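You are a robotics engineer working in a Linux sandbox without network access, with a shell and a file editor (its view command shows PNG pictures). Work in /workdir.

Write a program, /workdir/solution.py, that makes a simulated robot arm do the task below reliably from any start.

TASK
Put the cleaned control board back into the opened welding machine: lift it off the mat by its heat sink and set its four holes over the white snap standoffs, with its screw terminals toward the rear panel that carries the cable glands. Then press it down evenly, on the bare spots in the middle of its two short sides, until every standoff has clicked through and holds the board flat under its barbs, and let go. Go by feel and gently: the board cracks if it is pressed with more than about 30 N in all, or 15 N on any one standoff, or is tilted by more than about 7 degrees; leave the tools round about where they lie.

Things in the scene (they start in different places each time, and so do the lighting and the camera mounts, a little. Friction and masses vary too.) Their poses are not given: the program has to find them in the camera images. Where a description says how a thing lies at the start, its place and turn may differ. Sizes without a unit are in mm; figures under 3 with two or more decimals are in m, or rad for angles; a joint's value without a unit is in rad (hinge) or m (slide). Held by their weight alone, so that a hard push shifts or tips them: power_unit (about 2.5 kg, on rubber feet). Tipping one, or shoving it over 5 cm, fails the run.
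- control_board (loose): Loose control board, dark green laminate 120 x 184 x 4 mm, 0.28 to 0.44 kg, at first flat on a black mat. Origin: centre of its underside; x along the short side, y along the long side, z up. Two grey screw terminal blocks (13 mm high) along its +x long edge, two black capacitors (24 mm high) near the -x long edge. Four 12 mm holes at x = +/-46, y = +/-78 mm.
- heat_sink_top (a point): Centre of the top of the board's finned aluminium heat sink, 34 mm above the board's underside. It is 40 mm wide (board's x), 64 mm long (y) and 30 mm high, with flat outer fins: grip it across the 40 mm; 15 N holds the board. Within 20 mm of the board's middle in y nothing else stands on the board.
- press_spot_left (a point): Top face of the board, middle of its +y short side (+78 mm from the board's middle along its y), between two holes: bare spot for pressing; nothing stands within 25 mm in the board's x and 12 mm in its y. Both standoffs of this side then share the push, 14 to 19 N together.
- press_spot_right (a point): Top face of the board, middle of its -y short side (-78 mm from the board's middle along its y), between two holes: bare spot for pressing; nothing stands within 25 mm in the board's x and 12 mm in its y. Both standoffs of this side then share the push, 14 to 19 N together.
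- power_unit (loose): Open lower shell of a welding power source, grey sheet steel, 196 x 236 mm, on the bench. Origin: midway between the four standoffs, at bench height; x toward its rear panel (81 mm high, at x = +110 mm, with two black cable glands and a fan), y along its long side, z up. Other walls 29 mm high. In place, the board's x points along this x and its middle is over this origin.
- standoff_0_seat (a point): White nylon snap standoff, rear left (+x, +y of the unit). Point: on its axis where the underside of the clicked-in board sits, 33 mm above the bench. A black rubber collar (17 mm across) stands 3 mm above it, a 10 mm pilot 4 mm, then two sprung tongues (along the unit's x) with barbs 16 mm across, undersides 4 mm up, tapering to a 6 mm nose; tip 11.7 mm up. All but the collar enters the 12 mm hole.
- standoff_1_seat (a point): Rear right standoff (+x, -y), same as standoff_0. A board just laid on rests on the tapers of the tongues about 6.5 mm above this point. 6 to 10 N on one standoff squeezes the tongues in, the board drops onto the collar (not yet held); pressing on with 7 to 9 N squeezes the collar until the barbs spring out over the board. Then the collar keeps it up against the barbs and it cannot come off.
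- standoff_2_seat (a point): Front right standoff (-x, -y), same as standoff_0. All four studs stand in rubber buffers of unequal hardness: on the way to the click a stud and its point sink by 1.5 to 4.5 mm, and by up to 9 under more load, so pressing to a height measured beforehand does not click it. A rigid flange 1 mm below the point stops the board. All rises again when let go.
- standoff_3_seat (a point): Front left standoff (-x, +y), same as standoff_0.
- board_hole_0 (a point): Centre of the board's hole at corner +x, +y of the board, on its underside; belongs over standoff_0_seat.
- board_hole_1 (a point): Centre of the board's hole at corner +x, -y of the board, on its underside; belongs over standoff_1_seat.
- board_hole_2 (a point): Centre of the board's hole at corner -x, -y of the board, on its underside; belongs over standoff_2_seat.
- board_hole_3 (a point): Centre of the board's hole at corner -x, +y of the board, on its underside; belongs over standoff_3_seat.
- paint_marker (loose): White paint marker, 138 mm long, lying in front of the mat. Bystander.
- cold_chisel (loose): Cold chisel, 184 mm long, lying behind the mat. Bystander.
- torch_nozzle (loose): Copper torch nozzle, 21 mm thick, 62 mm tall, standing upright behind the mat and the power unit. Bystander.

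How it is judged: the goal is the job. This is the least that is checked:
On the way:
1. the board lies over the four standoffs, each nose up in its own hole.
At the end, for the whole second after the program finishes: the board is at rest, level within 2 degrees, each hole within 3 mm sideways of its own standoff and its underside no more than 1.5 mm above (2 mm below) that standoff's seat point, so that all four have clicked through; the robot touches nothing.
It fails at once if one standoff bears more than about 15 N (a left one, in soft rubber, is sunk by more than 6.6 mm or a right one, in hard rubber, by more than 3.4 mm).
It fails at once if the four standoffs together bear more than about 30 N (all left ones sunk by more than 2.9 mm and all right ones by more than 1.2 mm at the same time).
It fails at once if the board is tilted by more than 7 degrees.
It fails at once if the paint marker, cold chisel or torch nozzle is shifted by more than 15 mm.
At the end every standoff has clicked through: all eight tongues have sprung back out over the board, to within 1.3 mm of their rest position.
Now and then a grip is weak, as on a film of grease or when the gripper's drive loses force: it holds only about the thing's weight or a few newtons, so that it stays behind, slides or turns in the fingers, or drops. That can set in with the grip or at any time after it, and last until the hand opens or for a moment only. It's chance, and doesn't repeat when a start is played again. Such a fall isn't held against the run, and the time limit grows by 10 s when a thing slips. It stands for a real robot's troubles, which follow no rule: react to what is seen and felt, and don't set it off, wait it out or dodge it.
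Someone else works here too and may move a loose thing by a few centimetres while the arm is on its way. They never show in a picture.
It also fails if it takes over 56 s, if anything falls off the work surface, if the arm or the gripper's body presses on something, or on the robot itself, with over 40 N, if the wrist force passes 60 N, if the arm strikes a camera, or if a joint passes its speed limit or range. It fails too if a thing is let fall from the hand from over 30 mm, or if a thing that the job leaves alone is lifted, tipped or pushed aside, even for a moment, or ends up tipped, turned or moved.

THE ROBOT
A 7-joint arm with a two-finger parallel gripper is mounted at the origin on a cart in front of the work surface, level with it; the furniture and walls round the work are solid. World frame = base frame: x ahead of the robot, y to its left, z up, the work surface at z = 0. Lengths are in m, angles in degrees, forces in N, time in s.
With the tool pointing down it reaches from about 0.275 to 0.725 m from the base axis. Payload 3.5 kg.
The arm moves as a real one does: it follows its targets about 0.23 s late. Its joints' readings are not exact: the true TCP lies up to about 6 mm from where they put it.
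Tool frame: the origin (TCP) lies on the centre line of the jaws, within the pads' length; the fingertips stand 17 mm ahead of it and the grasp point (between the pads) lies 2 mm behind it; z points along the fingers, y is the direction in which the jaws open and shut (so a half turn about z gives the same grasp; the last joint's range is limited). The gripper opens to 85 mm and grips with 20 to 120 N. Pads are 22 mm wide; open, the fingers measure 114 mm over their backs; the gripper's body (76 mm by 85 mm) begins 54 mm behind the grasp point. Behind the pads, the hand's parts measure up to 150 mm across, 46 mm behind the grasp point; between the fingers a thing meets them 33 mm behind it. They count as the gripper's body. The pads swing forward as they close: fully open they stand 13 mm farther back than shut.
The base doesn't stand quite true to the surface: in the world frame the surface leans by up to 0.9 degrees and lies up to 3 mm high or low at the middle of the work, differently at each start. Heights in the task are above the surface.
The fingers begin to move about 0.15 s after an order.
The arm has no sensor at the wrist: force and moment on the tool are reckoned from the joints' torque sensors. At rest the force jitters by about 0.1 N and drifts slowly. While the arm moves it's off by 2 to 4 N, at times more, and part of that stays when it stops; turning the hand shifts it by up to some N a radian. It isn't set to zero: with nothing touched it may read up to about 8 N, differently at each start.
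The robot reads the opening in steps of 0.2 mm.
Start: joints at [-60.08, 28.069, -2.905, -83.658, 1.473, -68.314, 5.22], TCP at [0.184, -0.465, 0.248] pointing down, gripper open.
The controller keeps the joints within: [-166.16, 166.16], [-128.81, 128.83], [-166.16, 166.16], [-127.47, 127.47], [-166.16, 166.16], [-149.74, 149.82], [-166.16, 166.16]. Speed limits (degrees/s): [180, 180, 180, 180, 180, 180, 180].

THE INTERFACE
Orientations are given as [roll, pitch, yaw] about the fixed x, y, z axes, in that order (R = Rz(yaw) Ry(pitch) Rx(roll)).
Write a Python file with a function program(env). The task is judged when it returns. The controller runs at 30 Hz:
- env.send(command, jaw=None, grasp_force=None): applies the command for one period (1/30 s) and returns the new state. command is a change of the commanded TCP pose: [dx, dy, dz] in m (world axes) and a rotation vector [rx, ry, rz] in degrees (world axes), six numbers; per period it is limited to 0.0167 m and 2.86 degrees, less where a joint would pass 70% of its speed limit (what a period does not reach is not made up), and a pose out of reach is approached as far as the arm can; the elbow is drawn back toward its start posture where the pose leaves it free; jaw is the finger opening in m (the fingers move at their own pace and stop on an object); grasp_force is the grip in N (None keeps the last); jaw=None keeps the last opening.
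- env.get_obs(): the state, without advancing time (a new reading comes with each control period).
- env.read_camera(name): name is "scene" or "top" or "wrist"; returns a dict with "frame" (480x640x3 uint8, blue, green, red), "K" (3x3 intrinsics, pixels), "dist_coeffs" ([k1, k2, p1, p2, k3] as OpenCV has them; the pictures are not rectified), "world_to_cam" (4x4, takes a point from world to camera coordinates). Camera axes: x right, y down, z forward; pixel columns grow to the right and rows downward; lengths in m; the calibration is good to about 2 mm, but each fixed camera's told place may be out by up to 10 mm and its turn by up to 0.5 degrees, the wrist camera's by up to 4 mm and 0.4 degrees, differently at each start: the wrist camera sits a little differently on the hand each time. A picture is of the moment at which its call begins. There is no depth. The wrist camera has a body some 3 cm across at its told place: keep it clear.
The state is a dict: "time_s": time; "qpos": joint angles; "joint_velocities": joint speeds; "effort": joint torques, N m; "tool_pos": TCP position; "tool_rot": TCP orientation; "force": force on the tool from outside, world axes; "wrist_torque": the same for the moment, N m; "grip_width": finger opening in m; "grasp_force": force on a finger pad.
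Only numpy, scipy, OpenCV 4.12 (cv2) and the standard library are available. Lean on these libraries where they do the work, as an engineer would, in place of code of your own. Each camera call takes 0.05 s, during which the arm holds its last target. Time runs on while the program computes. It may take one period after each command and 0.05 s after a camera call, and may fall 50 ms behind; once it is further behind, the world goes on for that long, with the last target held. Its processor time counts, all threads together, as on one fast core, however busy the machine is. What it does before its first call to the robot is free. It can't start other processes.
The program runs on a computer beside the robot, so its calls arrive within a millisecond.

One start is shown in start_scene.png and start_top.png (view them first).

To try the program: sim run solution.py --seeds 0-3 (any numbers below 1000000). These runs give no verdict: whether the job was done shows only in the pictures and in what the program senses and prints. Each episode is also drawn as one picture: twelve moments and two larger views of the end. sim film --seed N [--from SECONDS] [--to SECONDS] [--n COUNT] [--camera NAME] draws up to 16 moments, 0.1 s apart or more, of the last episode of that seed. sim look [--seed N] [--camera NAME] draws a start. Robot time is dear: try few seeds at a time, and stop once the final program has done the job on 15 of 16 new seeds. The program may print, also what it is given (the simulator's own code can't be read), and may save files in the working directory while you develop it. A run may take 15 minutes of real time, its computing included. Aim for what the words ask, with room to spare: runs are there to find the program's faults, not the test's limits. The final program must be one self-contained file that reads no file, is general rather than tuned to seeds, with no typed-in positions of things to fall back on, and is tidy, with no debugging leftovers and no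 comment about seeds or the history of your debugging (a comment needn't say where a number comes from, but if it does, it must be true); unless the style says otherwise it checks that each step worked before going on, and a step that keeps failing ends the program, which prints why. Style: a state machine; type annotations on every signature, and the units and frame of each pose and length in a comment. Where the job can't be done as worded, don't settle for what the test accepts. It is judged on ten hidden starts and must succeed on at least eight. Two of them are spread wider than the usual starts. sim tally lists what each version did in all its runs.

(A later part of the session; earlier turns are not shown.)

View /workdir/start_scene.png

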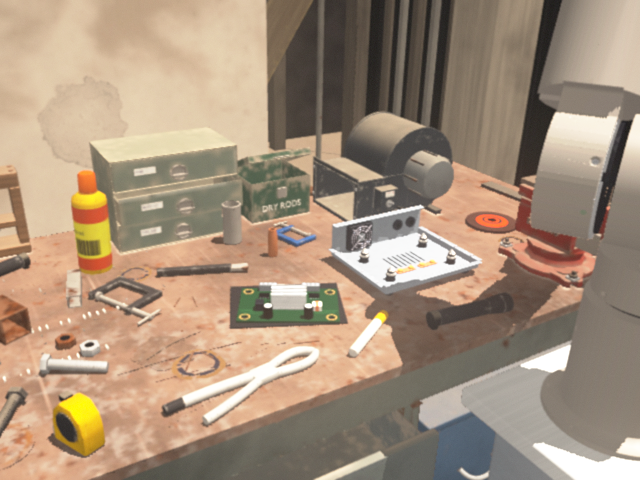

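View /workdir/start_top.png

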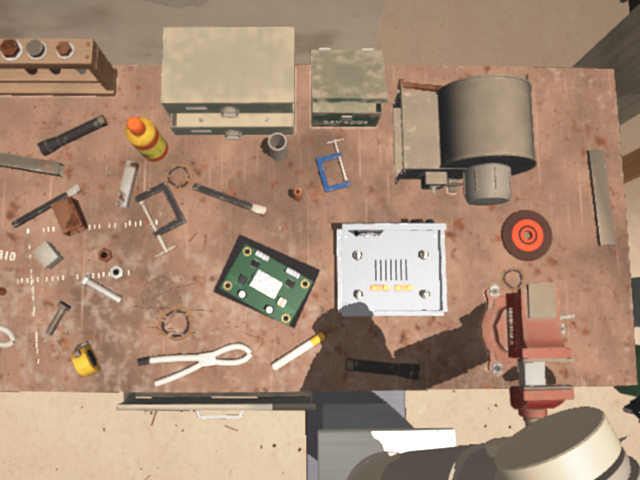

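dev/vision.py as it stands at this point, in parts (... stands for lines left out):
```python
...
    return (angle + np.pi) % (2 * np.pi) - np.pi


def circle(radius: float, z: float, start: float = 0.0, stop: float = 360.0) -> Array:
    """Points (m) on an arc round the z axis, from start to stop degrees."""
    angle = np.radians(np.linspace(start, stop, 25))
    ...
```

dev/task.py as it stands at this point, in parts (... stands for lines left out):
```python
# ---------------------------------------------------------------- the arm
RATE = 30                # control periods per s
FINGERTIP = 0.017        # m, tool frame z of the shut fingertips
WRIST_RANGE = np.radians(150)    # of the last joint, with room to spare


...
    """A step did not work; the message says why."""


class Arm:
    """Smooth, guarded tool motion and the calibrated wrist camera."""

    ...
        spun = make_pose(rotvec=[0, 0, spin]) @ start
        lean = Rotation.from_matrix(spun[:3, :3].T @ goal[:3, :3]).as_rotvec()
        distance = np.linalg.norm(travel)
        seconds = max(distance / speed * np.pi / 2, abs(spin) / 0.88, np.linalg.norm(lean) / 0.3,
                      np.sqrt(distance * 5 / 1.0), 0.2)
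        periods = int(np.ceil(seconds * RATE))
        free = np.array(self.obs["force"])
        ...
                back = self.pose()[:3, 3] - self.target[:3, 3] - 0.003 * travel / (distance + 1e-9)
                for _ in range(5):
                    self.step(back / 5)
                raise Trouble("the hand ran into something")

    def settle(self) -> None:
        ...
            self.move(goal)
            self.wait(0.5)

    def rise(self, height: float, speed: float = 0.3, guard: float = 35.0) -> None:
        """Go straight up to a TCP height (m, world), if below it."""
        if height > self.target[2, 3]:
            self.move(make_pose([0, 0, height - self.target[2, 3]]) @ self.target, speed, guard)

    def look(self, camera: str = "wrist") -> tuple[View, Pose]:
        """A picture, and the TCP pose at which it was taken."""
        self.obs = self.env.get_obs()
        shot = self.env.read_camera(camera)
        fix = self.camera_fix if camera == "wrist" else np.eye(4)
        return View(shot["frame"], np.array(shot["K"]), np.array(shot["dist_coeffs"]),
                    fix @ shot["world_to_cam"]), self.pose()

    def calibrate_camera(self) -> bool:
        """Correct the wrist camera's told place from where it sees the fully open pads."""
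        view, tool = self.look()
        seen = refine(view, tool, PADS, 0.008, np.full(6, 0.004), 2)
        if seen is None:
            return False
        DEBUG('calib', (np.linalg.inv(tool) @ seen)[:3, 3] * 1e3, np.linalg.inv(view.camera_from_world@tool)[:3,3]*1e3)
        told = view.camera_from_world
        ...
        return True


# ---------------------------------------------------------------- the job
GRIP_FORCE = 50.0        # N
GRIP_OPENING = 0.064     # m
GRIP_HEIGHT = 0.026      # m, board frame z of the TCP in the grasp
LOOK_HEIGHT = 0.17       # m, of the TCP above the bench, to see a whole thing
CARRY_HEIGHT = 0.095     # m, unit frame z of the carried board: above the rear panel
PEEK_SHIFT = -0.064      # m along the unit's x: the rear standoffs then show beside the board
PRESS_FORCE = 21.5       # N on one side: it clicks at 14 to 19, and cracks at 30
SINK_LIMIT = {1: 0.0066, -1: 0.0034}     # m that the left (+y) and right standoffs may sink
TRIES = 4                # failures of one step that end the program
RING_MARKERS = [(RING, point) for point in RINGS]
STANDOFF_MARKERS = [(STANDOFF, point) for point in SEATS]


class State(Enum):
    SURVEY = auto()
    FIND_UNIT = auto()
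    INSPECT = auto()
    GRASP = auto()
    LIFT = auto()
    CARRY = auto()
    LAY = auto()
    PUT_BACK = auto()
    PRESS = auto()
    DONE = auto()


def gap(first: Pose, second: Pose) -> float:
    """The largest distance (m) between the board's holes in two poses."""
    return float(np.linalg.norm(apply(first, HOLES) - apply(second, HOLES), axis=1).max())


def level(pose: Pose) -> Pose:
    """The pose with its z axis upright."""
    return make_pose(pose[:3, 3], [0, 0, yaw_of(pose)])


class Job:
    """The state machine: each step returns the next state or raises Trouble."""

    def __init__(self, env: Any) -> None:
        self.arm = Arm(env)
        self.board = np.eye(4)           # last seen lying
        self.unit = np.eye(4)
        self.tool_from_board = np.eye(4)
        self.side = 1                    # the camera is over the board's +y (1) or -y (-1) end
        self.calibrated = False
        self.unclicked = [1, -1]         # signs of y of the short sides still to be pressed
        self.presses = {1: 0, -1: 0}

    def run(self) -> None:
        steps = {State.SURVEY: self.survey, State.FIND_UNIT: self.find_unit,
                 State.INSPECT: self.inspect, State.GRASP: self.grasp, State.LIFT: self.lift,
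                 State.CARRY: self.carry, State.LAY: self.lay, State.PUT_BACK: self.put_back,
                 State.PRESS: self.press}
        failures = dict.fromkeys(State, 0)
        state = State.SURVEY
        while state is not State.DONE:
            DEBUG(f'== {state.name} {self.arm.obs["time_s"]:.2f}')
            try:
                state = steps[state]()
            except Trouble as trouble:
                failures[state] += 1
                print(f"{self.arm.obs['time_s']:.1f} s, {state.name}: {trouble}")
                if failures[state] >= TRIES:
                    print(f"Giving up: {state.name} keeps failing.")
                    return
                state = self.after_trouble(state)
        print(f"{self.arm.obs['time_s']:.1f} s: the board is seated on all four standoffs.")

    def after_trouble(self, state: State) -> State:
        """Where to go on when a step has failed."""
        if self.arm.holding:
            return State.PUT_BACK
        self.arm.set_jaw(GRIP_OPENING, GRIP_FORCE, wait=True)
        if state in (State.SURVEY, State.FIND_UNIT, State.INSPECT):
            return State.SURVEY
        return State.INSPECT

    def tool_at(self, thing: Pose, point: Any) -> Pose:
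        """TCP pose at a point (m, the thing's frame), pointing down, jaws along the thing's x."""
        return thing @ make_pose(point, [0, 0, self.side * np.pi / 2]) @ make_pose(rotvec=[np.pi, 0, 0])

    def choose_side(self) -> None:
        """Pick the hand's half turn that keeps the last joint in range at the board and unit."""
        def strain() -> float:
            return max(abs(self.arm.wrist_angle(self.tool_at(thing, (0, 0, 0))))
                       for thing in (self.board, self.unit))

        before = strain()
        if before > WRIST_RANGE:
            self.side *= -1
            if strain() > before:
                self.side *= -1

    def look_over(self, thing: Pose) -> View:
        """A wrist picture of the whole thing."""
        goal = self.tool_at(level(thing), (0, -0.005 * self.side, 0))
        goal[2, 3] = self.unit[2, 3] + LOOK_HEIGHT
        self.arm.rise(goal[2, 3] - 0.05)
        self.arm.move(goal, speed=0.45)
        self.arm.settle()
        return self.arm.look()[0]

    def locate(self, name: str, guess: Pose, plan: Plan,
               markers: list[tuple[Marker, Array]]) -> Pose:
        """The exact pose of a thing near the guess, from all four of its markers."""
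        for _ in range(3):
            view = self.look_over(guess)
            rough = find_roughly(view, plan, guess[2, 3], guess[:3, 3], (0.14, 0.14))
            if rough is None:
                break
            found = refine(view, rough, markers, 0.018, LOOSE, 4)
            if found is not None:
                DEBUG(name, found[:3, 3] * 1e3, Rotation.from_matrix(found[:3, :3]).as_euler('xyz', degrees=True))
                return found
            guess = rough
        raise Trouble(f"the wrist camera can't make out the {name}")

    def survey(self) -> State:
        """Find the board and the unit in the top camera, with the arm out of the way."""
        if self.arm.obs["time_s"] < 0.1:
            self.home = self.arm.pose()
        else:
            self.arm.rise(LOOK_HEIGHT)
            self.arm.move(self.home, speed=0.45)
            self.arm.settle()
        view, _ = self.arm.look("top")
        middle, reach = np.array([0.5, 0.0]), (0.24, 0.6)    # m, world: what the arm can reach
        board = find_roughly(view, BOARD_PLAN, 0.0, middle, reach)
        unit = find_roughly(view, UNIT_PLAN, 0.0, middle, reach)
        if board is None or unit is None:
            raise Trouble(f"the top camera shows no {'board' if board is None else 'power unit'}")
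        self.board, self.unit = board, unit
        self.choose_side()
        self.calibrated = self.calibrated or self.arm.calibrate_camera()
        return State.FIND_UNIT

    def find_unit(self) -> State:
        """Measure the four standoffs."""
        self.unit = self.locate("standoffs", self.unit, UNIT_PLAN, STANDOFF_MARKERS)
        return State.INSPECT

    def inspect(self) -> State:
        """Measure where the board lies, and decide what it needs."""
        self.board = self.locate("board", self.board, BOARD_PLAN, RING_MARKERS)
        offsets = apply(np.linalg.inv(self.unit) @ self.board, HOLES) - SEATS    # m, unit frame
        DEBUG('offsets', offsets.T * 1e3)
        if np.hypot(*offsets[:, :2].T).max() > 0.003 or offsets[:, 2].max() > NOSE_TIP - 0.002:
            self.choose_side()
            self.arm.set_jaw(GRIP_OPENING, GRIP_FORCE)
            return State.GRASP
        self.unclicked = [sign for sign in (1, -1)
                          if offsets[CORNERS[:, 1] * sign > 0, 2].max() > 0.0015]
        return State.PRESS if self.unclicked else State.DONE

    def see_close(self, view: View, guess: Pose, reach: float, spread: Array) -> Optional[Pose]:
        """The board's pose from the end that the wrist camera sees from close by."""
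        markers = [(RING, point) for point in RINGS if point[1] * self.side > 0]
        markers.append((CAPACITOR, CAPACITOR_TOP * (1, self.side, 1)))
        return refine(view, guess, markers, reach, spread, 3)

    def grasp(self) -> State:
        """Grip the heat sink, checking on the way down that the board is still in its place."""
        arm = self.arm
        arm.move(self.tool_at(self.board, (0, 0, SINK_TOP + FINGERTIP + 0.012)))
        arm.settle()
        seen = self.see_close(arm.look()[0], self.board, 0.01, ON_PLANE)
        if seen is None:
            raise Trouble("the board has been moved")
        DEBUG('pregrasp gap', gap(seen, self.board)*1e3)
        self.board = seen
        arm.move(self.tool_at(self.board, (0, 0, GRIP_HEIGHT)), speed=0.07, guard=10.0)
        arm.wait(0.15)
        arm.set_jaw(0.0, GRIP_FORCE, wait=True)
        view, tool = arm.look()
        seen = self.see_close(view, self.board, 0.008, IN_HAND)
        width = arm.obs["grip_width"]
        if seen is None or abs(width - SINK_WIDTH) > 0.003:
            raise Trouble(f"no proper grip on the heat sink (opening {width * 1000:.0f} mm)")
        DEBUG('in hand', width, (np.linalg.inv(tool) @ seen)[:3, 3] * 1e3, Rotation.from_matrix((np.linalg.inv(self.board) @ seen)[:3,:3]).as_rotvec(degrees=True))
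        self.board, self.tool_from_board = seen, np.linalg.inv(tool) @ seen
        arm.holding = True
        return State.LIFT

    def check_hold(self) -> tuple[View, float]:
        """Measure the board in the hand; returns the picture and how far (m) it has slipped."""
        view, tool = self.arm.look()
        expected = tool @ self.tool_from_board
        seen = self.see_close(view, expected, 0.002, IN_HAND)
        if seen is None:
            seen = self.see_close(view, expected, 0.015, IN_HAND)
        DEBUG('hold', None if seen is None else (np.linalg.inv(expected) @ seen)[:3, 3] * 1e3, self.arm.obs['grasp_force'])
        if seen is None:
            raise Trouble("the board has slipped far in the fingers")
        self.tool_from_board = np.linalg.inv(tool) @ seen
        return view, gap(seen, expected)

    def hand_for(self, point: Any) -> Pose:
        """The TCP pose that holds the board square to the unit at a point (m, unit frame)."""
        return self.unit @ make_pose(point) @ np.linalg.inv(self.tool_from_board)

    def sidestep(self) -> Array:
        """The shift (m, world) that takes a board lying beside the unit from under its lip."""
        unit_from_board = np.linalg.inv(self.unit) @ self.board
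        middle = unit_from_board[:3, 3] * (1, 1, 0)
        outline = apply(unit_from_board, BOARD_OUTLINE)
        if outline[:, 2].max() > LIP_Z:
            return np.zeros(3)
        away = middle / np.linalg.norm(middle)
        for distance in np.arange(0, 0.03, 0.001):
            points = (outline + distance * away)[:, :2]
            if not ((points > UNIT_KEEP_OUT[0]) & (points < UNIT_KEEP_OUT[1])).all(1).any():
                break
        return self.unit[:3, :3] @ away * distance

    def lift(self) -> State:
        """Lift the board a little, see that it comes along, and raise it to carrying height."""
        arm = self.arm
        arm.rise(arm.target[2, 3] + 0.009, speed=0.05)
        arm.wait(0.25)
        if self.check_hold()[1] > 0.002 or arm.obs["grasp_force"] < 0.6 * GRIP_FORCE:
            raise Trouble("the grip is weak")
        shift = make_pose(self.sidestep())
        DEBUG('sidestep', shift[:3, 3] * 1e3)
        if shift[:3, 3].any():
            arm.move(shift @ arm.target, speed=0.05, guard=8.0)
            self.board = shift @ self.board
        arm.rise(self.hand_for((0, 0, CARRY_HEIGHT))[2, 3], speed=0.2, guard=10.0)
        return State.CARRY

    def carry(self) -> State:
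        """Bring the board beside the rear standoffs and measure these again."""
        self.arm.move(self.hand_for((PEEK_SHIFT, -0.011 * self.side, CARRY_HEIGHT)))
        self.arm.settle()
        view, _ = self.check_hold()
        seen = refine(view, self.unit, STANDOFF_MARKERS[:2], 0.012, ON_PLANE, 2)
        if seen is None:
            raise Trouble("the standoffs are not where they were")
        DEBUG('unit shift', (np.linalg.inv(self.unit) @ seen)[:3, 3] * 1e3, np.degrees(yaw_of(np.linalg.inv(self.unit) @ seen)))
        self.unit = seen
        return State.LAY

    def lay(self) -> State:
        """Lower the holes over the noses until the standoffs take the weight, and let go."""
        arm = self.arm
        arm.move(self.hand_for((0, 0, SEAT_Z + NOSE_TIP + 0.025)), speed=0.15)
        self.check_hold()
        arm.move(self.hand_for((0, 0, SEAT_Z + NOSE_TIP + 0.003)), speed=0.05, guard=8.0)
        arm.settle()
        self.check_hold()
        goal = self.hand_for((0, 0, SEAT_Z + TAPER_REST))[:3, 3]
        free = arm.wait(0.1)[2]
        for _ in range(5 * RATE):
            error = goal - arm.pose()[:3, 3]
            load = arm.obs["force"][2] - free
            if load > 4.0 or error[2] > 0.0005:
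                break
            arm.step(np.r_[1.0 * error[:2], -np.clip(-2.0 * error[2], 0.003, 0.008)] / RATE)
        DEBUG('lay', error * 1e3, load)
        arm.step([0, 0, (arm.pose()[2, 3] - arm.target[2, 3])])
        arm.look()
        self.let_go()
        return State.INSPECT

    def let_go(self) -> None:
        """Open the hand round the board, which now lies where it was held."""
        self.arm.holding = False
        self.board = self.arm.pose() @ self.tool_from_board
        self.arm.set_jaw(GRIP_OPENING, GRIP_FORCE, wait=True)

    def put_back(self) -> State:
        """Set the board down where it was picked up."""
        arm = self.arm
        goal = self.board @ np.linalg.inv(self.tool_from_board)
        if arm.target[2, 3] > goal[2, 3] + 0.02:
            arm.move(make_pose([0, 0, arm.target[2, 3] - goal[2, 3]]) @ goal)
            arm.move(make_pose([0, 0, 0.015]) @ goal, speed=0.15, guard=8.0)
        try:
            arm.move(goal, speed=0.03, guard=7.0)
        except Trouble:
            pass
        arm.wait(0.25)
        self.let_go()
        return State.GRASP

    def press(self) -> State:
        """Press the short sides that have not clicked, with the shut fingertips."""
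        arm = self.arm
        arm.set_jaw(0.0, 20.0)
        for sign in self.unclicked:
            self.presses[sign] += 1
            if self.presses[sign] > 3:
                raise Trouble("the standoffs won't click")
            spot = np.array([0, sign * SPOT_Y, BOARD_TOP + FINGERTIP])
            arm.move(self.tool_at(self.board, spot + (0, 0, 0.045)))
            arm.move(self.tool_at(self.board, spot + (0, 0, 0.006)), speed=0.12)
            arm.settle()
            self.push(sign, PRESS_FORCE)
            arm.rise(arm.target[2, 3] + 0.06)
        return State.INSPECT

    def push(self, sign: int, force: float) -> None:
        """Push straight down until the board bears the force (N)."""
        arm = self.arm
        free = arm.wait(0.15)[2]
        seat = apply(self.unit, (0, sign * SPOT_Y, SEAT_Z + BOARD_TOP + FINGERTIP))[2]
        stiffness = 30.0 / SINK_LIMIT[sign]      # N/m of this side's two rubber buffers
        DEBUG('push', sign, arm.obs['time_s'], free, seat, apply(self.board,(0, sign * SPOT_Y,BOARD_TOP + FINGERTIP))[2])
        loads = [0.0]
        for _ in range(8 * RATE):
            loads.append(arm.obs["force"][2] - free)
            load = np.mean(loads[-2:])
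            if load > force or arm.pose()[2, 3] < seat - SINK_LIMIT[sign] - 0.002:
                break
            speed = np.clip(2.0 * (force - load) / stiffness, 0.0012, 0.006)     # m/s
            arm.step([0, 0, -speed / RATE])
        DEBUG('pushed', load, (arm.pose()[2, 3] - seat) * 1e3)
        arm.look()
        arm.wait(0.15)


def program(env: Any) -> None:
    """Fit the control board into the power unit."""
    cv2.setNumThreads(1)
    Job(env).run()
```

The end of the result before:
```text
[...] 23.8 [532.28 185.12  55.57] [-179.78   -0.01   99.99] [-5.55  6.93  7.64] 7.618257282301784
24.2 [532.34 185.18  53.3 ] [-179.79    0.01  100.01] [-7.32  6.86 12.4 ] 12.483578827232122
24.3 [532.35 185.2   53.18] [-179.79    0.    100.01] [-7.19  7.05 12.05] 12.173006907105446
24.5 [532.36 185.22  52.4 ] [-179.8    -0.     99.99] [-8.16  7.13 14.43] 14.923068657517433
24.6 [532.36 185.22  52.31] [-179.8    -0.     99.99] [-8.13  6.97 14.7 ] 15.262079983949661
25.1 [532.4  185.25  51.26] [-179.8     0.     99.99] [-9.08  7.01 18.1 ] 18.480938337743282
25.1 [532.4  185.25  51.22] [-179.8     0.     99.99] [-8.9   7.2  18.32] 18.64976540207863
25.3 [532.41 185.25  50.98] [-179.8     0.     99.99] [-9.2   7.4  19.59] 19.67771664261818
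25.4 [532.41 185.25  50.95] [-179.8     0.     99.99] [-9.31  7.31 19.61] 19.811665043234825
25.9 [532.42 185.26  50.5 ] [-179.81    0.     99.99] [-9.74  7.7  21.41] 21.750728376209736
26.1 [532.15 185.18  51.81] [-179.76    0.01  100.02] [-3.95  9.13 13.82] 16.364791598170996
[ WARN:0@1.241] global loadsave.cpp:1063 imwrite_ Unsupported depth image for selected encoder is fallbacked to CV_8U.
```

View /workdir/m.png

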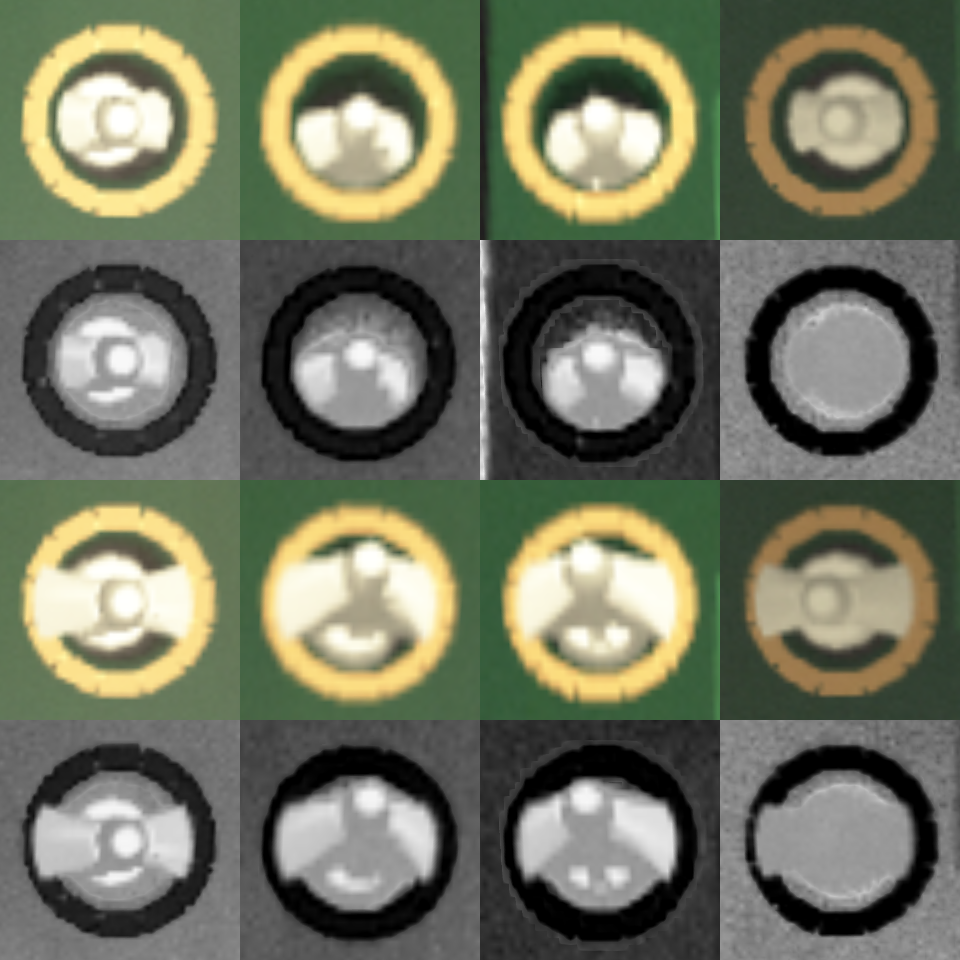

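```bash
cd /workdir/dev; python3 - <<'E'
s=open('vision.py').read()
s=s.replace('''def circle(''','''def level(pose: Pose) -> Pose:
    """The pose with its z axis upright."""
    return make_pose(pose[:3, 3], [0, 0, yaw_of(pose)])


def raised(pose: Pose, height: float) -> Pose:
    """The pose moved straight up or down to a height (m, world z)."""
    return make_pose([0, 0, height - pose[2, 3]]) @ pose


def gap(first: Pose, second: Pose) -> float:
    """The largest distance (m) between the board's holes in two poses."""
    return float(np.linalg.norm(apply(first, HOLES) - apply(second, HOLES), axis=1).max())


def circle(''',1)
s=s.rstrip('\n')+'''


def tongues_out(view: View, board: Pose, ring: Array) -> bool:
    """Whether both tongues at a ring (m, board frame) cover the dark gap round the hole."""
    across, along = np.mgrid[-0.0015:0.0016:0.0005, 0.004:0.0086:0.00025]    # m, board y and x
    dips = []
    for sign in (1, -1):
        points = ring + np.dstack([sign * along, across, np.full_like(along, 0.0005)])
        red = view.sample(apply(board, points))[..., 2].mean(0)
        dips.append(red[6:15].min() / min(red[:4].max(), red[-4:].max()))
    DEBUG('   dips', np.array(dips))
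    return min(dips) > 0.8


'''
open('vision.py','w').write(s)

s=open('task.py').read()
a=s.index('    def rise(');b=s.index('    def look(')
s=s[:a]+'''    def rise(self, height: float, speed: float = 0.3, guard: float = 35.0) -> None:
        """Go straight up to a TCP height (m, world z), if below it; speed in m/s, guard in N."""
        if height > self.target[2, 3]:
            self.move(raised(self.target, height), speed, guard)

    def lower(self, goal: Array) -> float:
        """Creep down to a TCP position (m, world) or until touching; returns the height (m) left."""
        free = self.wait(0.1)[2]
        for _ in range(6 * RATE):
            error = goal - self.pose()[:3, 3]
            if self.obs["force"][2] - free > TOUCH_FORCE or error[2] > 0:
                break
            speed = np.clip(-2.0 * error[2], 0.004, 0.009)       # m/s
            self.step(np.r_[error[:2], -speed] / RATE)
        DEBUG('lower', error * 1e3, self.obs["force"][2] - free)
        self.step([0, 0, self.pose()[2, 3] - self.target[2, 3]])
        return -error[2]

'''+s[b:]
s=s.replace("WRIST_RANGE =","TOUCH_FORCE = 4.0        # N of upward force that count as touching\nWRIST_RANGE =")
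s=s.replace('''class Arm:''','''class Bump(Trouble):
    """A move was stopped by an unexpected force."""


class Arm:''').replace('raise Trouble("the hand ran into something")','raise Bump("the hand ran into something")')
s=s.replace("np.sqrt(distance * 5 / 1.0), 0.2)","np.sqrt(distance * 5), 0.2)")
s=s.replace('''        seconds = max(distance / speed * np.pi / 2''','''        # Long enough for the speed, the turning rates and an acceleration of about 1 m/s^2.
        seconds = max(distance / speed * np.pi / 2''')
a=s.index('# ---------------------------------------------------------------- the job')
s=s[:a]+'''# ---------------------------------------------------------------- the job
GRIP_FORCE = 50.0        # N
GRIP_OPENING = 0.064     # m
GRIP_HEIGHT = 0.026      # m, board frame z of the TCP in the grasp
LOOK_HEIGHT = 0.17       # m of the TCP above the bench, to see a whole thing
CARRY_HEIGHT = 0.095     # m, unit frame z of the carried board: above the rear panel
PEEK_SHIFT = -0.064      # m along the unit's x: the rear standoffs then show beside the board
PRESS_FORCES = (21.5, 23.0, 24.0)        # N on a side, try by try: it clicks at 14 to 19
SINK_LIMIT = {1: 0.0066, -1: 0.0034}     # m that the left (+y) and right standoffs may sink
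TRIES = 5                # failures of one step that end the program
RING_MARKERS = [(RING, point) for point in RINGS]
STANDOFF_MARKERS = [(STANDOFF, point) for point in SEATS]


class State(Enum):
    SURVEY = auto()
    FIND_UNIT = auto()
    INSPECT = auto()
    GRASP = auto()
    LIFT = auto()
    CARRY = auto()
    REFIND_UNIT = auto()
    LAY = auto()
    SET_DOWN = auto()
    PRESS = auto()
    DONE = auto()
    FAILED = auto()


class Job:
    """The state machine: each step returns the next state or raises Trouble."""

    def __init__(self, env: Any) -> None:
        self.arm = Arm(env)
        self.home = self.arm.pose()      # TCP pose that leaves the top camera's view free
        self.board = np.eye(4)           # where it was last seen, or let go
        self.unit = np.eye(4)
        self.unit_from_above = np.eye(4)     # the unit as the top camera last placed it
        self.mat: Optional[Pose] = None  # where the board was first lifted
        self.refuge = np.eye(4)          # where to set the held board down in case of trouble
        self.tool_from_board = np.eye(4)
        self.side = 1                    # the camera is over the board's +y (1) or -y (-1) end
        self.calibrated = False
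        self.unclicked = [1, -1]         # signs of y of the short sides still to be pressed
        self.presses = {1: 0, -1: 0}
        self.resume = State.INSPECT      # what follows SET_DOWN

    def report(self, message: str) -> None:
        print(f"{self.arm.obs['time_s']:5.1f} s  {message}")

    def run(self) -> None:
        steps = {State.SURVEY: self.survey, State.FIND_UNIT: self.find_unit,
                 State.INSPECT: self.inspect, State.GRASP: self.grasp, State.LIFT: self.lift,
                 State.CARRY: self.carry, State.REFIND_UNIT: self.refind_unit,
                 State.LAY: self.lay, State.SET_DOWN: self.set_down, State.PRESS: self.press}
        failures = dict.fromkeys(State, 0)
        state = State.SURVEY
        while state in steps:
            DEBUG(f'== {state.name} {self.arm.obs["time_s"]:.2f}')
            try:
                state = steps[state]()
            except Trouble as trouble:
                failures[state] += 1
                self.report(f"{state.name} failed: {trouble}")
                if failures[state] >= TRIES:
                    self.report(f"giving up: {state.name} keeps failing")
                    return
                state = self.after_trouble(state, trouble)

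    def after_trouble(self, state: State, trouble: Trouble) -> State:
        """Where to go on when a step has failed."""
        if isinstance(trouble, Misplaced):
            return State.REFIND_UNIT
        if self.arm.holding and state is not State.SET_DOWN:
            self.resume = State.INSPECT
            if state is State.LIFT:
                self.resume = State.FIND_UNIT if isinstance(trouble, Bump) else State.GRASP
            return State.SET_DOWN
        if state in (State.LIFT, State.CARRY, State.REFIND_UNIT, State.LAY, State.SET_DOWN):
            self.board = raised(self.arm.pose() @ self.tool_from_board, self.refuge[2, 3])
        self.arm.holding = False
        self.arm.set_jaw(GRIP_OPENING, GRIP_FORCE, wait=True)
        if state in (State.SURVEY, State.FIND_UNIT, State.INSPECT):
            return State.SURVEY
        return State.INSPECT

    # ------------------------------------------------------------ helpers
    def tool_at(self, thing: Pose, point: Any) -> Pose:
        """TCP pose at a point (m, the thing's frame), pointing down, jaws along the thing's x."""
        return (thing @ make_pose(point, [0, 0, self.side * np.pi / 2])
                @ make_pose(rotvec=[np.pi, 0, 0]))

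    def hand_for(self, point: Any) -> Pose:
        """The TCP pose that holds the board square to the unit at a point (m, unit frame)."""
        return self.unit @ make_pose(point) @ np.linalg.inv(self.tool_from_board)

    def choose_side(self) -> None:
        """Pick the hand's half turn that keeps the last joint in range at the board and unit."""
        def strain() -> float:
            return max(abs(self.arm.wrist_angle(self.tool_at(thing, (0, 0, 0))))
                       for thing in (self.board, self.unit))

        before = strain()
        if before > WRIST_RANGE:
            self.side *= -1
            if strain() > before:
                self.side *= -1

    def locate(self, name: str, guess: Pose, plan: Plan, heights: tuple[float, ...],
               markers: list[tuple[Marker, Array]]) -> tuple[Pose, View]:
        """Look down on a thing near the guess and measure its pose from all four markers.

        heights (m, world z) are where its origin may be, the likeliest first.
        """
        for _ in range(3):
            goal = self.tool_at(level(guess), (0, -0.005 * self.side, 0))
            self.arm.rise(self.unit[2, 3] + LOOK_HEIGHT - 0.06)
            self.arm.move(raised(goal, self.unit[2, 3] + LOOK_HEIGHT), speed=0.45)
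            self.arm.settle()
            view, _ = self.arm.look()
            sightings = []
            for height in heights:
                rough = find_roughly(view, plan, height, guess[:3, 3], (0.14, 0.14))
                if rough is None:
                    continue
                sightings.append(rough)
                found = refine(view, rough, markers, 0.018, LOOSE, 4)
                if found is not None:
                    DEBUG(name, found[:3, 3] * 1e3, Rotation.from_matrix(found[:3, :3]).as_euler('xyz', degrees=True))
                    return found, view
            if not sightings:
                break
            guess = sightings[0]
            if np.cos(yaw_of(self.tool_at(guess, (0, 0, 0))) - yaw_of(goal)) < 0:
                guess = guess @ make_pose(rotvec=[0, 0, np.pi])
        raise Trouble(f"the wrist camera can't make out the {name}")

    def see_close(self, view: View, guess: Pose, reach: float, spread: Array) -> Optional[Pose]:
        """The board's pose, within reach (m) of the guess, from the end under the wrist camera."""
        markers = [(RING, point) for point in RINGS if point[1] * self.side > 0]
        markers.append((CAPACITOR, CAPACITOR_TOP * (1, self.side, 1)))
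        return refine(view, guess, markers, reach, spread, 3)

    def check_hold(self) -> tuple[View, float]:
        """Measure the board in the hand; returns the picture and how far (m) it has slipped."""
        view, tool = self.arm.look()
        expected = tool @ self.tool_from_board
        seen = self.see_close(view, expected, 0.002, IN_HAND)
        if seen is None:
            seen = self.see_close(view, expected, 0.015, IN_HAND)
        DEBUG('hold', None if seen is None else (np.linalg.inv(expected) @ seen)[:3, 3] * 1e3, self.arm.obs['grasp_force'])
        if seen is None:
            raise Trouble("the board has slipped far in the fingers")
        self.tool_from_board = np.linalg.inv(tool) @ seen
        slip = gap(seen, expected)
        if slip > 0.002:
            self.report(f"the board has slipped by {slip * 1000:.0f} mm in the fingers")
        return view, slip

    def sidestep(self, board: Pose) -> Pose:
        """The world shift that takes a board lying beside the unit out from under its lip."""
        unit_from_board = np.linalg.inv(self.unit) @ board
        outline = apply(unit_from_board, BOARD_OUTLINE)
        if outline[:, 2].max() > LIP_Z:
            return np.eye(4)
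        away = unit_from_board[:3, 3] * (1, 1, 0)
        away /= np.linalg.norm(away)
        for distance in np.arange(0, 0.03, 0.001):
            points = (outline + distance * away)[:, :2]
            if not ((points > UNIT_KEEP_OUT[0]) & (points < UNIT_KEEP_OUT[1])).all(1).any():
                break
        return make_pose(self.unit[:3, :3] @ away * distance)

    def let_go(self) -> None:
        """Open the hand round the board, which now lies where it was held."""
        self.arm.holding = False
        self.board = self.arm.pose() @ self.tool_from_board
        self.arm.set_jaw(GRIP_OPENING, GRIP_FORCE, wait=True)

    def push(self, sign: int, force: float) -> float:
        """Push straight down on the side at that sign of y up to a force; returns the force (N)."""
        arm = self.arm
        free = arm.wait(0.1)[2]
        seated = apply(self.unit, (0, sign * SPOT_Y, SEAT_Z + BOARD_TOP + FINGERTIP))[2]
        DEBUG('push', sign, arm.obs['time_s'], free, seated, apply(self.board,(0, sign * SPOT_Y,BOARD_TOP + FINGERTIP))[2])
        for _ in range(8 * RATE):
            # Each pad feels half of the push and does not drift; the joints' estimate,
            # less its error, and the depth are there as safeguards.
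            load = max(2 * arm.obs["grasp_force"], arm.obs["force"][2] - free - 3.0)
            if load > force or arm.pose()[2, 3] < seated - SINK_LIMIT[sign] - 0.003:
                break
            speed = np.clip(0.0006 * (force - load), 0.0016, 0.008)      # m/s
            arm.step([0, 0, -speed / RATE])
        DEBUG('pushed', load, arm.obs["force"][2] - free, (arm.pose()[2, 3] - seated) * 1e3)
        arm.wait(0.15)
        return load

    # ------------------------------------------------------------ states
    def survey(self) -> State:
        """Find the board and the unit in the top camera, with the arm out of the way."""
        if gap(self.arm.pose(), self.home) > 0.02:
            self.arm.rise(self.home[2, 3])
            self.arm.move(self.home, speed=0.45)
            self.arm.settle()
        view, _ = self.arm.look("top")
        middle, reach = np.array([0.5, 0.0]), (0.24, 0.6)    # m, world: what the arm can reach
        board = find_roughly(view, BOARD_PLAN, 0.0, middle, reach)
        unit = find_roughly(view, UNIT_PLAN, 0.0, middle, reach)
        if board is None or unit is None:
            raise Trouble(f"the top camera shows no {'board' if board is None else 'power unit'}")
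        self.board, self.unit, self.unit_from_above = board, unit, unit
        self.choose_side()
        self.calibrated = self.calibrated or self.arm.calibrate_camera()
        return State.FIND_UNIT

    def find_unit(self) -> State:
        """Measure the four standoffs."""
        self.unit, _ = self.locate("standoffs", self.unit, UNIT_PLAN, (self.unit[2, 3],),
                                   STANDOFF_MARKERS)
        return State.INSPECT

    def inspect(self) -> State:
        """Measure where the board lies, and decide what it needs."""
        heights = (self.board[2, 3], self.unit[2, 3] + 0.02, self.unit[2, 3] + 0.045)
        self.board, view = self.locate("board", self.board, BOARD_PLAN, heights, RING_MARKERS)
        offsets = apply(np.linalg.inv(self.unit) @ self.board, HOLES) - SEATS    # m, unit frame
        DEBUG('offsets', offsets.T.ravel() * 1e3)
        # Over the unit, the board lies between the seats and the tips only with the noses in.
        heights = offsets[:, 2]
        if np.abs(offsets).max() > 0.05 or heights.max() > NOSE_TIP - 0.003 or heights.min() < -0.003:
            self.choose_side()
            self.arm.set_jaw(GRIP_OPENING, GRIP_FORCE)
            return State.GRASP
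        clicked = [tongues_out(view, self.board, ring) and height < 0.0015
                   for ring, height in zip(RINGS, heights)]
        self.report(f"holes {np.round(heights * 1000, 1)} mm above their seats, "
                    f"{sum(clicked)} of 4 standoffs clicked")
        self.unclicked = [sign for sign in (1, -1)
                          if not all(np.compress(CORNERS[:, 1] * sign > 0, clicked))]
        if not self.unclicked:
            self.report("done: the board is held by all four standoffs")
            return State.DONE
        if any(self.presses[sign] >= len(PRESS_FORCES) for sign in self.unclicked):
            self.report("giving up: a standoff does not click under a safe force")
            return State.FAILED
        return State.PRESS

    def grasp(self) -> State:
        """Grip the heat sink, checking on the way down that the board is still in its place."""
        arm = self.arm
        arm.move(self.tool_at(self.board, (0, 0, SINK_TOP + FINGERTIP + 0.012)))
        arm.settle()
        seen = self.see_close(arm.look()[0], self.board, 0.01, ON_PLANE)
        if seen is None:
            raise Trouble("the board has been moved")
        DEBUG('pregrasp gap', gap(seen, self.board)*1e3)
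        self.board = seen
        arm.move(self.tool_at(self.board, (0, 0, GRIP_HEIGHT)), speed=0.07, guard=10.0)
        arm.wait(0.1)
        if self.see_close(arm.look()[0], self.board, 0.004, ON_PLANE) is None:
            raise Trouble("the board has been moved")
        arm.set_jaw(0.0, GRIP_FORCE, wait=True)
        view, tool = arm.look()
        seen = self.see_close(view, self.board, 0.008, IN_HAND)
        width = arm.obs["grip_width"]
        if seen is None or abs(width - SINK_WIDTH) > 0.003:
            raise Trouble(f"no proper grip on the heat sink (opening {width * 1000:.0f} mm)")
        DEBUG('in hand', width, (np.linalg.inv(tool) @ seen)[:3, 3] * 1e3, Rotation.from_matrix((np.linalg.inv(self.board) @ seen)[:3,:3]).as_rotvec(degrees=True))
        self.board = self.refuge = seen
        self.tool_from_board = np.linalg.inv(tool) @ seen
        arm.holding = True
        return State.LIFT

    def lift(self) -> State:
        """Lift the board a little, see that it comes along, and raise it to carrying height."""
        arm = self.arm
        arm.rise(arm.target[2, 3] + 0.009, speed=0.05)
        arm.wait(0.25)
        if self.check_hold()[1] > 0.002 or arm.obs["grasp_force"] < 0.6 * GRIP_FORCE:
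            raise Trouble("the grip is weak")
        shift = self.sidestep(self.board)
        DEBUG('sidestep', shift[:3, 3] * 1e3)
        if shift[:3, 3].any():
            arm.move(shift @ arm.target, speed=0.05, guard=8.0)
            self.refuge = shift @ self.board
        if self.mat is None:
            self.mat = self.refuge
        arm.rise(self.hand_for((0, 0, CARRY_HEIGHT))[2, 3], speed=0.2, guard=10.0)
        return State.CARRY

    def carry(self) -> State:
        """Bring the board beside the rear standoffs and measure these again."""
        self.refuge = self.sidestep(self.mat) @ self.mat
        self.arm.move(self.hand_for((PEEK_SHIFT, -0.011 * self.side, CARRY_HEIGHT)))
        self.arm.settle()
        view, _ = self.check_hold()
        seen = refine(view, self.unit, STANDOFF_MARKERS[:2], 0.015, ON_PLANE, 2)
        if seen is None:
            raise Misplaced("the standoffs are not where they were")
        DEBUG('unit shift', (np.linalg.inv(self.unit) @ seen)[:3, 3] * 1e3, np.degrees(yaw_of(np.linalg.inv(self.unit) @ seen)))
        self.unit = seen
        return State.LAY

    def refind_unit(self) -> State:
        """Take the board out of the top camera's way and see how the unit has been moved."""
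        arm = self.arm
        height = self.hand_for((0, 0, CARRY_HEIGHT))[2, 3]
        arm.rise(height, speed=0.1)
        arm.move(raised(self.mat @ np.linalg.inv(self.tool_from_board), height))
        arm.wait(0.3)
        seen = find_roughly(arm.look("top")[0], UNIT_PLAN, 0.0, self.unit[:3, 3], (0.1, 0.1))
        if seen is None:
            raise Trouble("the top camera shows no power unit")
        self.unit = seen @ np.linalg.inv(self.unit_from_above) @ self.unit
        self.unit_from_above = seen
        return State.CARRY

    def lay(self) -> State:
        """Lower the holes over the noses until the standoffs take the weight, and let go."""
        arm = self.arm
        self.refuge = self.unit @ make_pose([0, 0, SEAT_Z + TAPER_REST])
        arm.move(self.hand_for((0, 0, SEAT_Z + NOSE_TIP + 0.025)), speed=0.15)
        self.check_hold()
        arm.move(self.hand_for((0, 0, SEAT_Z + NOSE_TIP + 0.003)), speed=0.05, guard=8.0)
        arm.settle()
        if self.check_hold()[1] > 0.002:
            arm.move(self.hand_for((0, 0, SEAT_Z + NOSE_TIP + 0.003)), speed=0.02, guard=8.0)
        left = arm.lower(self.hand_for((0, 0, SEAT_Z + TAPER_REST - 0.002))[:3, 3])
        if left > 0.0055 and self.check_hold()[1] < 0.002:
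            raise Misplaced("the board lands on the noses, not over them")
        self.let_go()
        return State.INSPECT

    def set_down(self) -> State:
        """Put the badly held board down by feel, to take it afresh."""
        arm = self.arm
        goal = self.refuge @ np.linalg.inv(self.tool_from_board)
        if arm.target[2, 3] > goal[2, 3] + 0.035:
            arm.move(raised(goal, arm.target[2, 3]))
            arm.move(raised(goal, goal[2, 3] + 0.03), speed=0.15, guard=8.0)
            arm.wait(0.2)
        arm.lower(goal[:3, 3])
        self.let_go()
        return self.resume

    def press(self) -> State:
        """Press the short sides that have not clicked, with the shut fingertips."""
        arm = self.arm
        arm.set_jaw(0.0, 20.0)
        for sign in self.unclicked:
            spot = np.array([0, sign * SPOT_Y, BOARD_TOP + FINGERTIP])       # m, board frame
            arm.move(self.tool_at(self.board, spot + (0, 0, 0.045)))
            arm.move(self.tool_at(self.board, spot + (0, 0, 0.006)), speed=0.12, guard=10.0)
            arm.settle()
            load = self.push(sign, PRESS_FORCES[self.presses[sign]])
            self.presses[sign] += 1
            self.report(f"pressed the {'left' if sign > 0 else 'right'} side with {load:.1f} N")
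            arm.rise(arm.target[2, 3] + 0.06)
        return State.INSPECT


def program(env: Any) -> None:
    """Fit the control board into the power unit."""
    cv2.setNumThreads(1)
    Job(env).run()
'''
s=s.replace('''class Arm:''','''class Misplaced(Trouble):
    """The unit is not where it was measured, while the board is in the hand."""


class Arm:''')
open('task.py','w').write(s)
E
cat vision.py task.py wrap.py > dev.py; cd ..; sim run dev/dev.py --seeds 2-5 | grep -v -e settle -e rough -e ' fit'
```

```text
seed 2: ran (33.57 s, 0.65 s of it while the program computed)
  peaks (forces smoothed over 0.04 s; joint_speed as a share of its limit): {'wrist_N': 23.82, 'joint_speed': 0.3}; upsets: ['power_unit was moved 19 mm at 2.6 s']
  printed:
    == SURVEY 0.00
    calib [-4.49  0.63 -1.4 ] [  81.26   -5.22 -126.12]
    == FIND_UNIT 0.13
    standoffs [538.21 -50.58  -1.27] [ 0.96 -0.61 -9.62]
    == INSPECT 4.35
    board [444.74 313.9    3.92] [  1.08  -0.16 -18.92]
    offsets [-140.99 -166.21 -165.   -139.78  335.34  337.39  352.26  350.21  -32.12  -32.2   -31.75  -31.66]
    == GRASP 6.68
    pregrasp gap 0.6556251333479809
    in hand 0.039176 [ 0.08 -0.08 26.  ] [-0.16  0.1   0.05]
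    == LIFT 9.82
    hold [0.01 0.   0.22] 53.72777223587036
    sidestep [-0.  0.  0.]
    == CARRY 11.15
    hold [-0.01  0.08 -0.03] 53.743470311164856
    unit shift [-0.07 -0.55  0.19] 0.10972468793324433
    == LAY 13.88
    hold [ 0.   -0.   -0.02] 53.74455392360687
    hold [-0.03  0.   -0.2 ] 53.74457895755768
    lower [0.08 0.1  0.07] 4.647773552924035
    == INSPECT 18.10
    board [537.88 -51.47  36.54] [ 0.66 -0.48 -9.6 ]
    offsets [0.42 0.17 0.17 0.42 0.18 0.18 0.32 0.32 4.11 4.92 5.14 4.32]
       dips [0.14 0.26]
       dips [0.21 0.57]
       dips [0.32 0.2 ]
       dips [0.28 0.13]
     19.8 s  holes [4.1 4.9 5.1 4.3] mm above their seats, 0 of 4 standoffs clicked
    == PRESS 19.77
    push 1 21.7333 -4.470694688380366 0.05419976913587795 0.05842743506962854
    pushed 21.524473428726196 23.20518083611913 -6.018290462836931
     24.9 s  pressed the left side with 21.5 N
    push -1 27.4 -4.863101254051892 0.051602373467209216 0.05663878407107897
    pushed 21.760189840570092 23.07461737686319 -3.1021495793042835
     30.0 s  pressed the right side with 21.8 N
    == INSPECT 30.57
    board [538.45 -51.64  30.76] [ 0.7  -0.44 -9.8 ]
    offsets [ 1.22  0.43  0.43  1.22 -0.16 -0.16  0.31  0.31 -1.63 -0.94 -0.68 -1.37]
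       dips [1. 1.]
       dips [1.01 1.12]
       dips [1.01 1.01]
       dips [0.99 1.  ]
     32.1 s  holes [-1.6 -0.9 -0.7 -1.4] mm above their seats, 4 of 4 standoffs clicked
     32.1 s  done: the board is held by all four standoffs
    log 4
seed 3: ran (37.43 s, 0.8 s of it while the program computed)
  peaks (forces smoothed over 0.04 s; joint_speed as a share of its limit): {'wrist_N': 23.65, 'joint_speed': 0.47}; upsets: ['power_unit was moved 25 mm at 2.3 s']
  printed:
    == SURVEY 0.00
    calib [-1.12  0.31 -3.64] [  81.26   -5.22 -126.12]
    == FIND_UNIT 0.13
    standoffs [506.8   76.67  -3.09] [ 0.29 -1.03  1.59]
    == INSPECT 6.89
    board [539.88 319.58   1.32] [  1.02  -0.48 -37.37]
    offsets [ 78.7  -19.4    1.07  99.17 195.63 230.34 288.19 253.48 -30.45 -30.85 -30.62 -30.23]
    == GRASP 10.45
    pregrasp gap 0.4658656095089376
    in hand 0.039176 [-0.67 -0.19 26.65] [ 0.08  0.08 -0.  ]
    == LIFT 13.65
    hold [0.01 0.02 0.17] 53.74137103557587
    sidestep [0.54 3.96 0.03]
    == CARRY 15.18
    hold [-0.04  0.09 -0.19] 53.795063495635986
    unit shift [-0.5   0.14  0.52] 0.01842089206416305
    == LAY 17.45
    hold [-0.   -0.   -0.03] 53.78095865249634
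    hold [-0.01 -0.   -0.1 ] 53.76750469207764
    lower [ 0.13  0.06 -0.42] 4.342514288408497
    == INSPECT 22.04
    board [505.5   76.6   35.57] [ 0.13 -1.04  1.62]
    offsets [-0.11 -0.09 -0.09 -0.11  0.02  0.02  0.01  0.    4.95  5.35  5.35  4.94]
       dips [0.2  0.29]
       dips [0.16 0.54]
       dips [0.35 0.21]
       dips [0.32 0.21]
     23.7 s  holes [4.9 5.4 5.3 4.9] mm above their seats, 0 of 4 standoffs clicked
    == PRESS 23.71
    push 1 25.775 0.8246870034215483 0.05180415842395915 0.056746249645334784
    pushed 21.569739393889904 20.847376067788023 -4.822887245421064
     28.8 s  pressed the left side with 21.6 N
    push -1 31.375 1.585469830895499 0.051037376276218425 0.05638499271291697
    pushed 21.588065894320607 21.002631739922037 -2.5995611077223244
     33.8 s  pressed the right side with 21.6 N
    == INSPECT 34.41
    board [506.09  76.51  29.77] [ 0.14 -1.11  1.46]
    offsets [ 0.58  0.19  0.19  0.58 -0.23 -0.23  0.    0.   -0.79 -0.4  -0.53 -0.92]
       dips [1.04 1.  ]
       dips [1. 1.]
       dips [1.   1.01]
       dips [1.04 1.  ]
     35.9 s  holes [-0.8 -0.4 -0.5 -0.9] mm above their seats, 4 of 4 standoffs clicked
     35.9 s  done: the board is held by all four standoffs
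    log 5
seed 4: ran (33.13 s, 0.78 s of it while the program computed)
  peaks (forces smoothed over 0.04 s; joint_speed as a share of its limit): {'wrist_N': 23.74, 'joint_speed': 0.27}
  printed:
    == SURVEY 0.00
    calib [-0.84  0.18  1.44] [  81.27   -5.23 -126.12]
    == FIND_UNIT 0.14
    standoffs [530.52 -54.93   5.7 ] [-0.11  0.08 -9.83]
    == INSPECT 4.36
    board [498.86 286.16   6.85] [  0.08   0.16 -16.04]
    offsets [-81.27 -98.15 -97.61 -80.73 325.24 326.15 336.11 335.19 -31.12 -31.66 -31.52 -30.97]
    == GRASP 6.64
    pregrasp gap 0.6068046611926227
    in hand 0.039176 [ 0.01 -0.19 26.26] [-0.    0.03  0.08]
    == LIFT 9.47
    hold [0.   0.   0.09] 54.187769293785095
    sidestep [-0.  0. -0.]
    == CARRY 10.84
    hold [ 0.03  0.11 -0.02] 54.20548439025879
    unit shift [ 0.04 -0.18 -0.  ] 0.07665386254545117
    == LAY 13.34
    hold [-0.02 -0.01 -0.07] 54.202845096588135
    hold [-0.01 -0.    0.04] 54.19381499290466
    lower [ 0.24  0.02 -0.19] 4.080958812260887
    == INSPECT 17.48
    board [530.72 -55.14  43.5 ] [-0.35  0.04 -9.79]
    offsets [ 0.18  0.08  0.08  0.18 -0.1  -0.1  -0.05 -0.05  4.52  5.15  5.09  4.45]
       dips [0.21 0.4 ]
       dips [0.28 0.63]
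       dips [0.4 0.3]
       dips [0.32 0.15]
     19.1 s  holes [4.5 5.2 5.1 4.5] mm above their seats, 0 of 4 standoffs clicked
    == PRESS 19.15
    push 1 21.3333 0.4637875785057717 0.05954229459105417 0.06402489224706212
    pushed 21.529256030917168 21.736771288715133 -5.610665890176946
     24.4 s  pressed the left side with 21.5 N
    push -1 26.9333 -0.22645554624518857 0.059854718927223764 0.06497630469583081
    pushed 21.69934862293303 21.478529384513767 -3.264112945981161
     29.5 s  pressed the right side with 21.7 N
    == INSPECT 30.10
    board [531.29 -55.33  37.69] [-0.3  -0.   -9.97]
    offsets [ 1.03  0.44  0.44  1.03 -0.33 -0.32  0.03  0.02 -1.19 -0.7  -0.83 -1.33]
       dips [0.99 1.  ]
       dips [1. 1.]
       dips [1.   1.02]
       dips [1. 1.]
     31.6 s  holes [-1.2 -0.7 -0.8 -1.3] mm above their seats, 4 of 4 standoffs clicked
     31.6 s  done: the board is held by all four standoffs
    log 3
seed 5: ran (34.4 s, 0.75 s of it while the program computed)
  peaks (forces smoothed over 0.04 s; joint_speed as a share of its limit): {'wrist_N': 9.1, 'joint_speed': 0.38}
  printed:
    == SURVEY 0.00
    calib [1.11 1.05 0.16] [  81.26   -5.22 -126.12]
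    == FIND_UNIT 0.13
    standoffs [515.28 -62.85  -2.31] [ 0.96 -0.34 -5.23]
    == INSPECT 4.32
    board [535.88 247.56   3.59] [  1.17   0.39 -33.91]
    offsets [ 24.04 -50.85 -39.56  35.34 279.39 298.54 342.71 323.55 -32.2  -32.65 -32.27 -31.82]
    == GRASP 6.54
    pregrasp gap 0.7289930640715937
    in hand 0.039176 [-0.71  0.01 25.91] [-0.29  0.04  0.07]
    == LIFT 9.57
    hold [-0.02  0.02 -0.04] 53.29825758934021
    sidestep [0. 0. 0.]
    == CARRY 10.91
    hold [0.02 0.12 0.07] 53.349058628082275
     13.3 s  CARRY failed: the standoffs are not where they were
    == REFIND_UNIT 13.34
    == CARRY 15.62
    hold [-0.  0.  0.] 53.35757553577423
     18.1 s  CARRY failed: the standoffs are not where they were
    == REFIND_UNIT 18.08
    == CARRY 20.37
    hold [-0.01  0.   -0.02] 53.3668327331543
     23.0 s  CARRY failed: the standoffs are not where they were
    == REFIND_UNIT 23.01
    == CARRY 25.29
    hold [ 0.   -0.    0.03] 53.37108671665192
     28.0 s  CARRY failed: the standoffs are not where they were
    == REFIND_UNIT 27.98
    == CARRY 30.26
    hold [ 0.   -0.    0.01] 53.37031424045563
     32.9 s  CARRY failed: the standoffs are not where they were
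     32.9 s  giving up: CARRY keeps failing
    log 2
seed 2 drawn, picture: /workdir/pics/film_8_2.png
seed 3 drawn, picture: /workdir/pics/film_8_3.png
seed 4 drawn, picture: /workdir/pics/film_8_4.png
seed 5 drawn, picture: /workdir/pics/film_8_5.png
4 run
```

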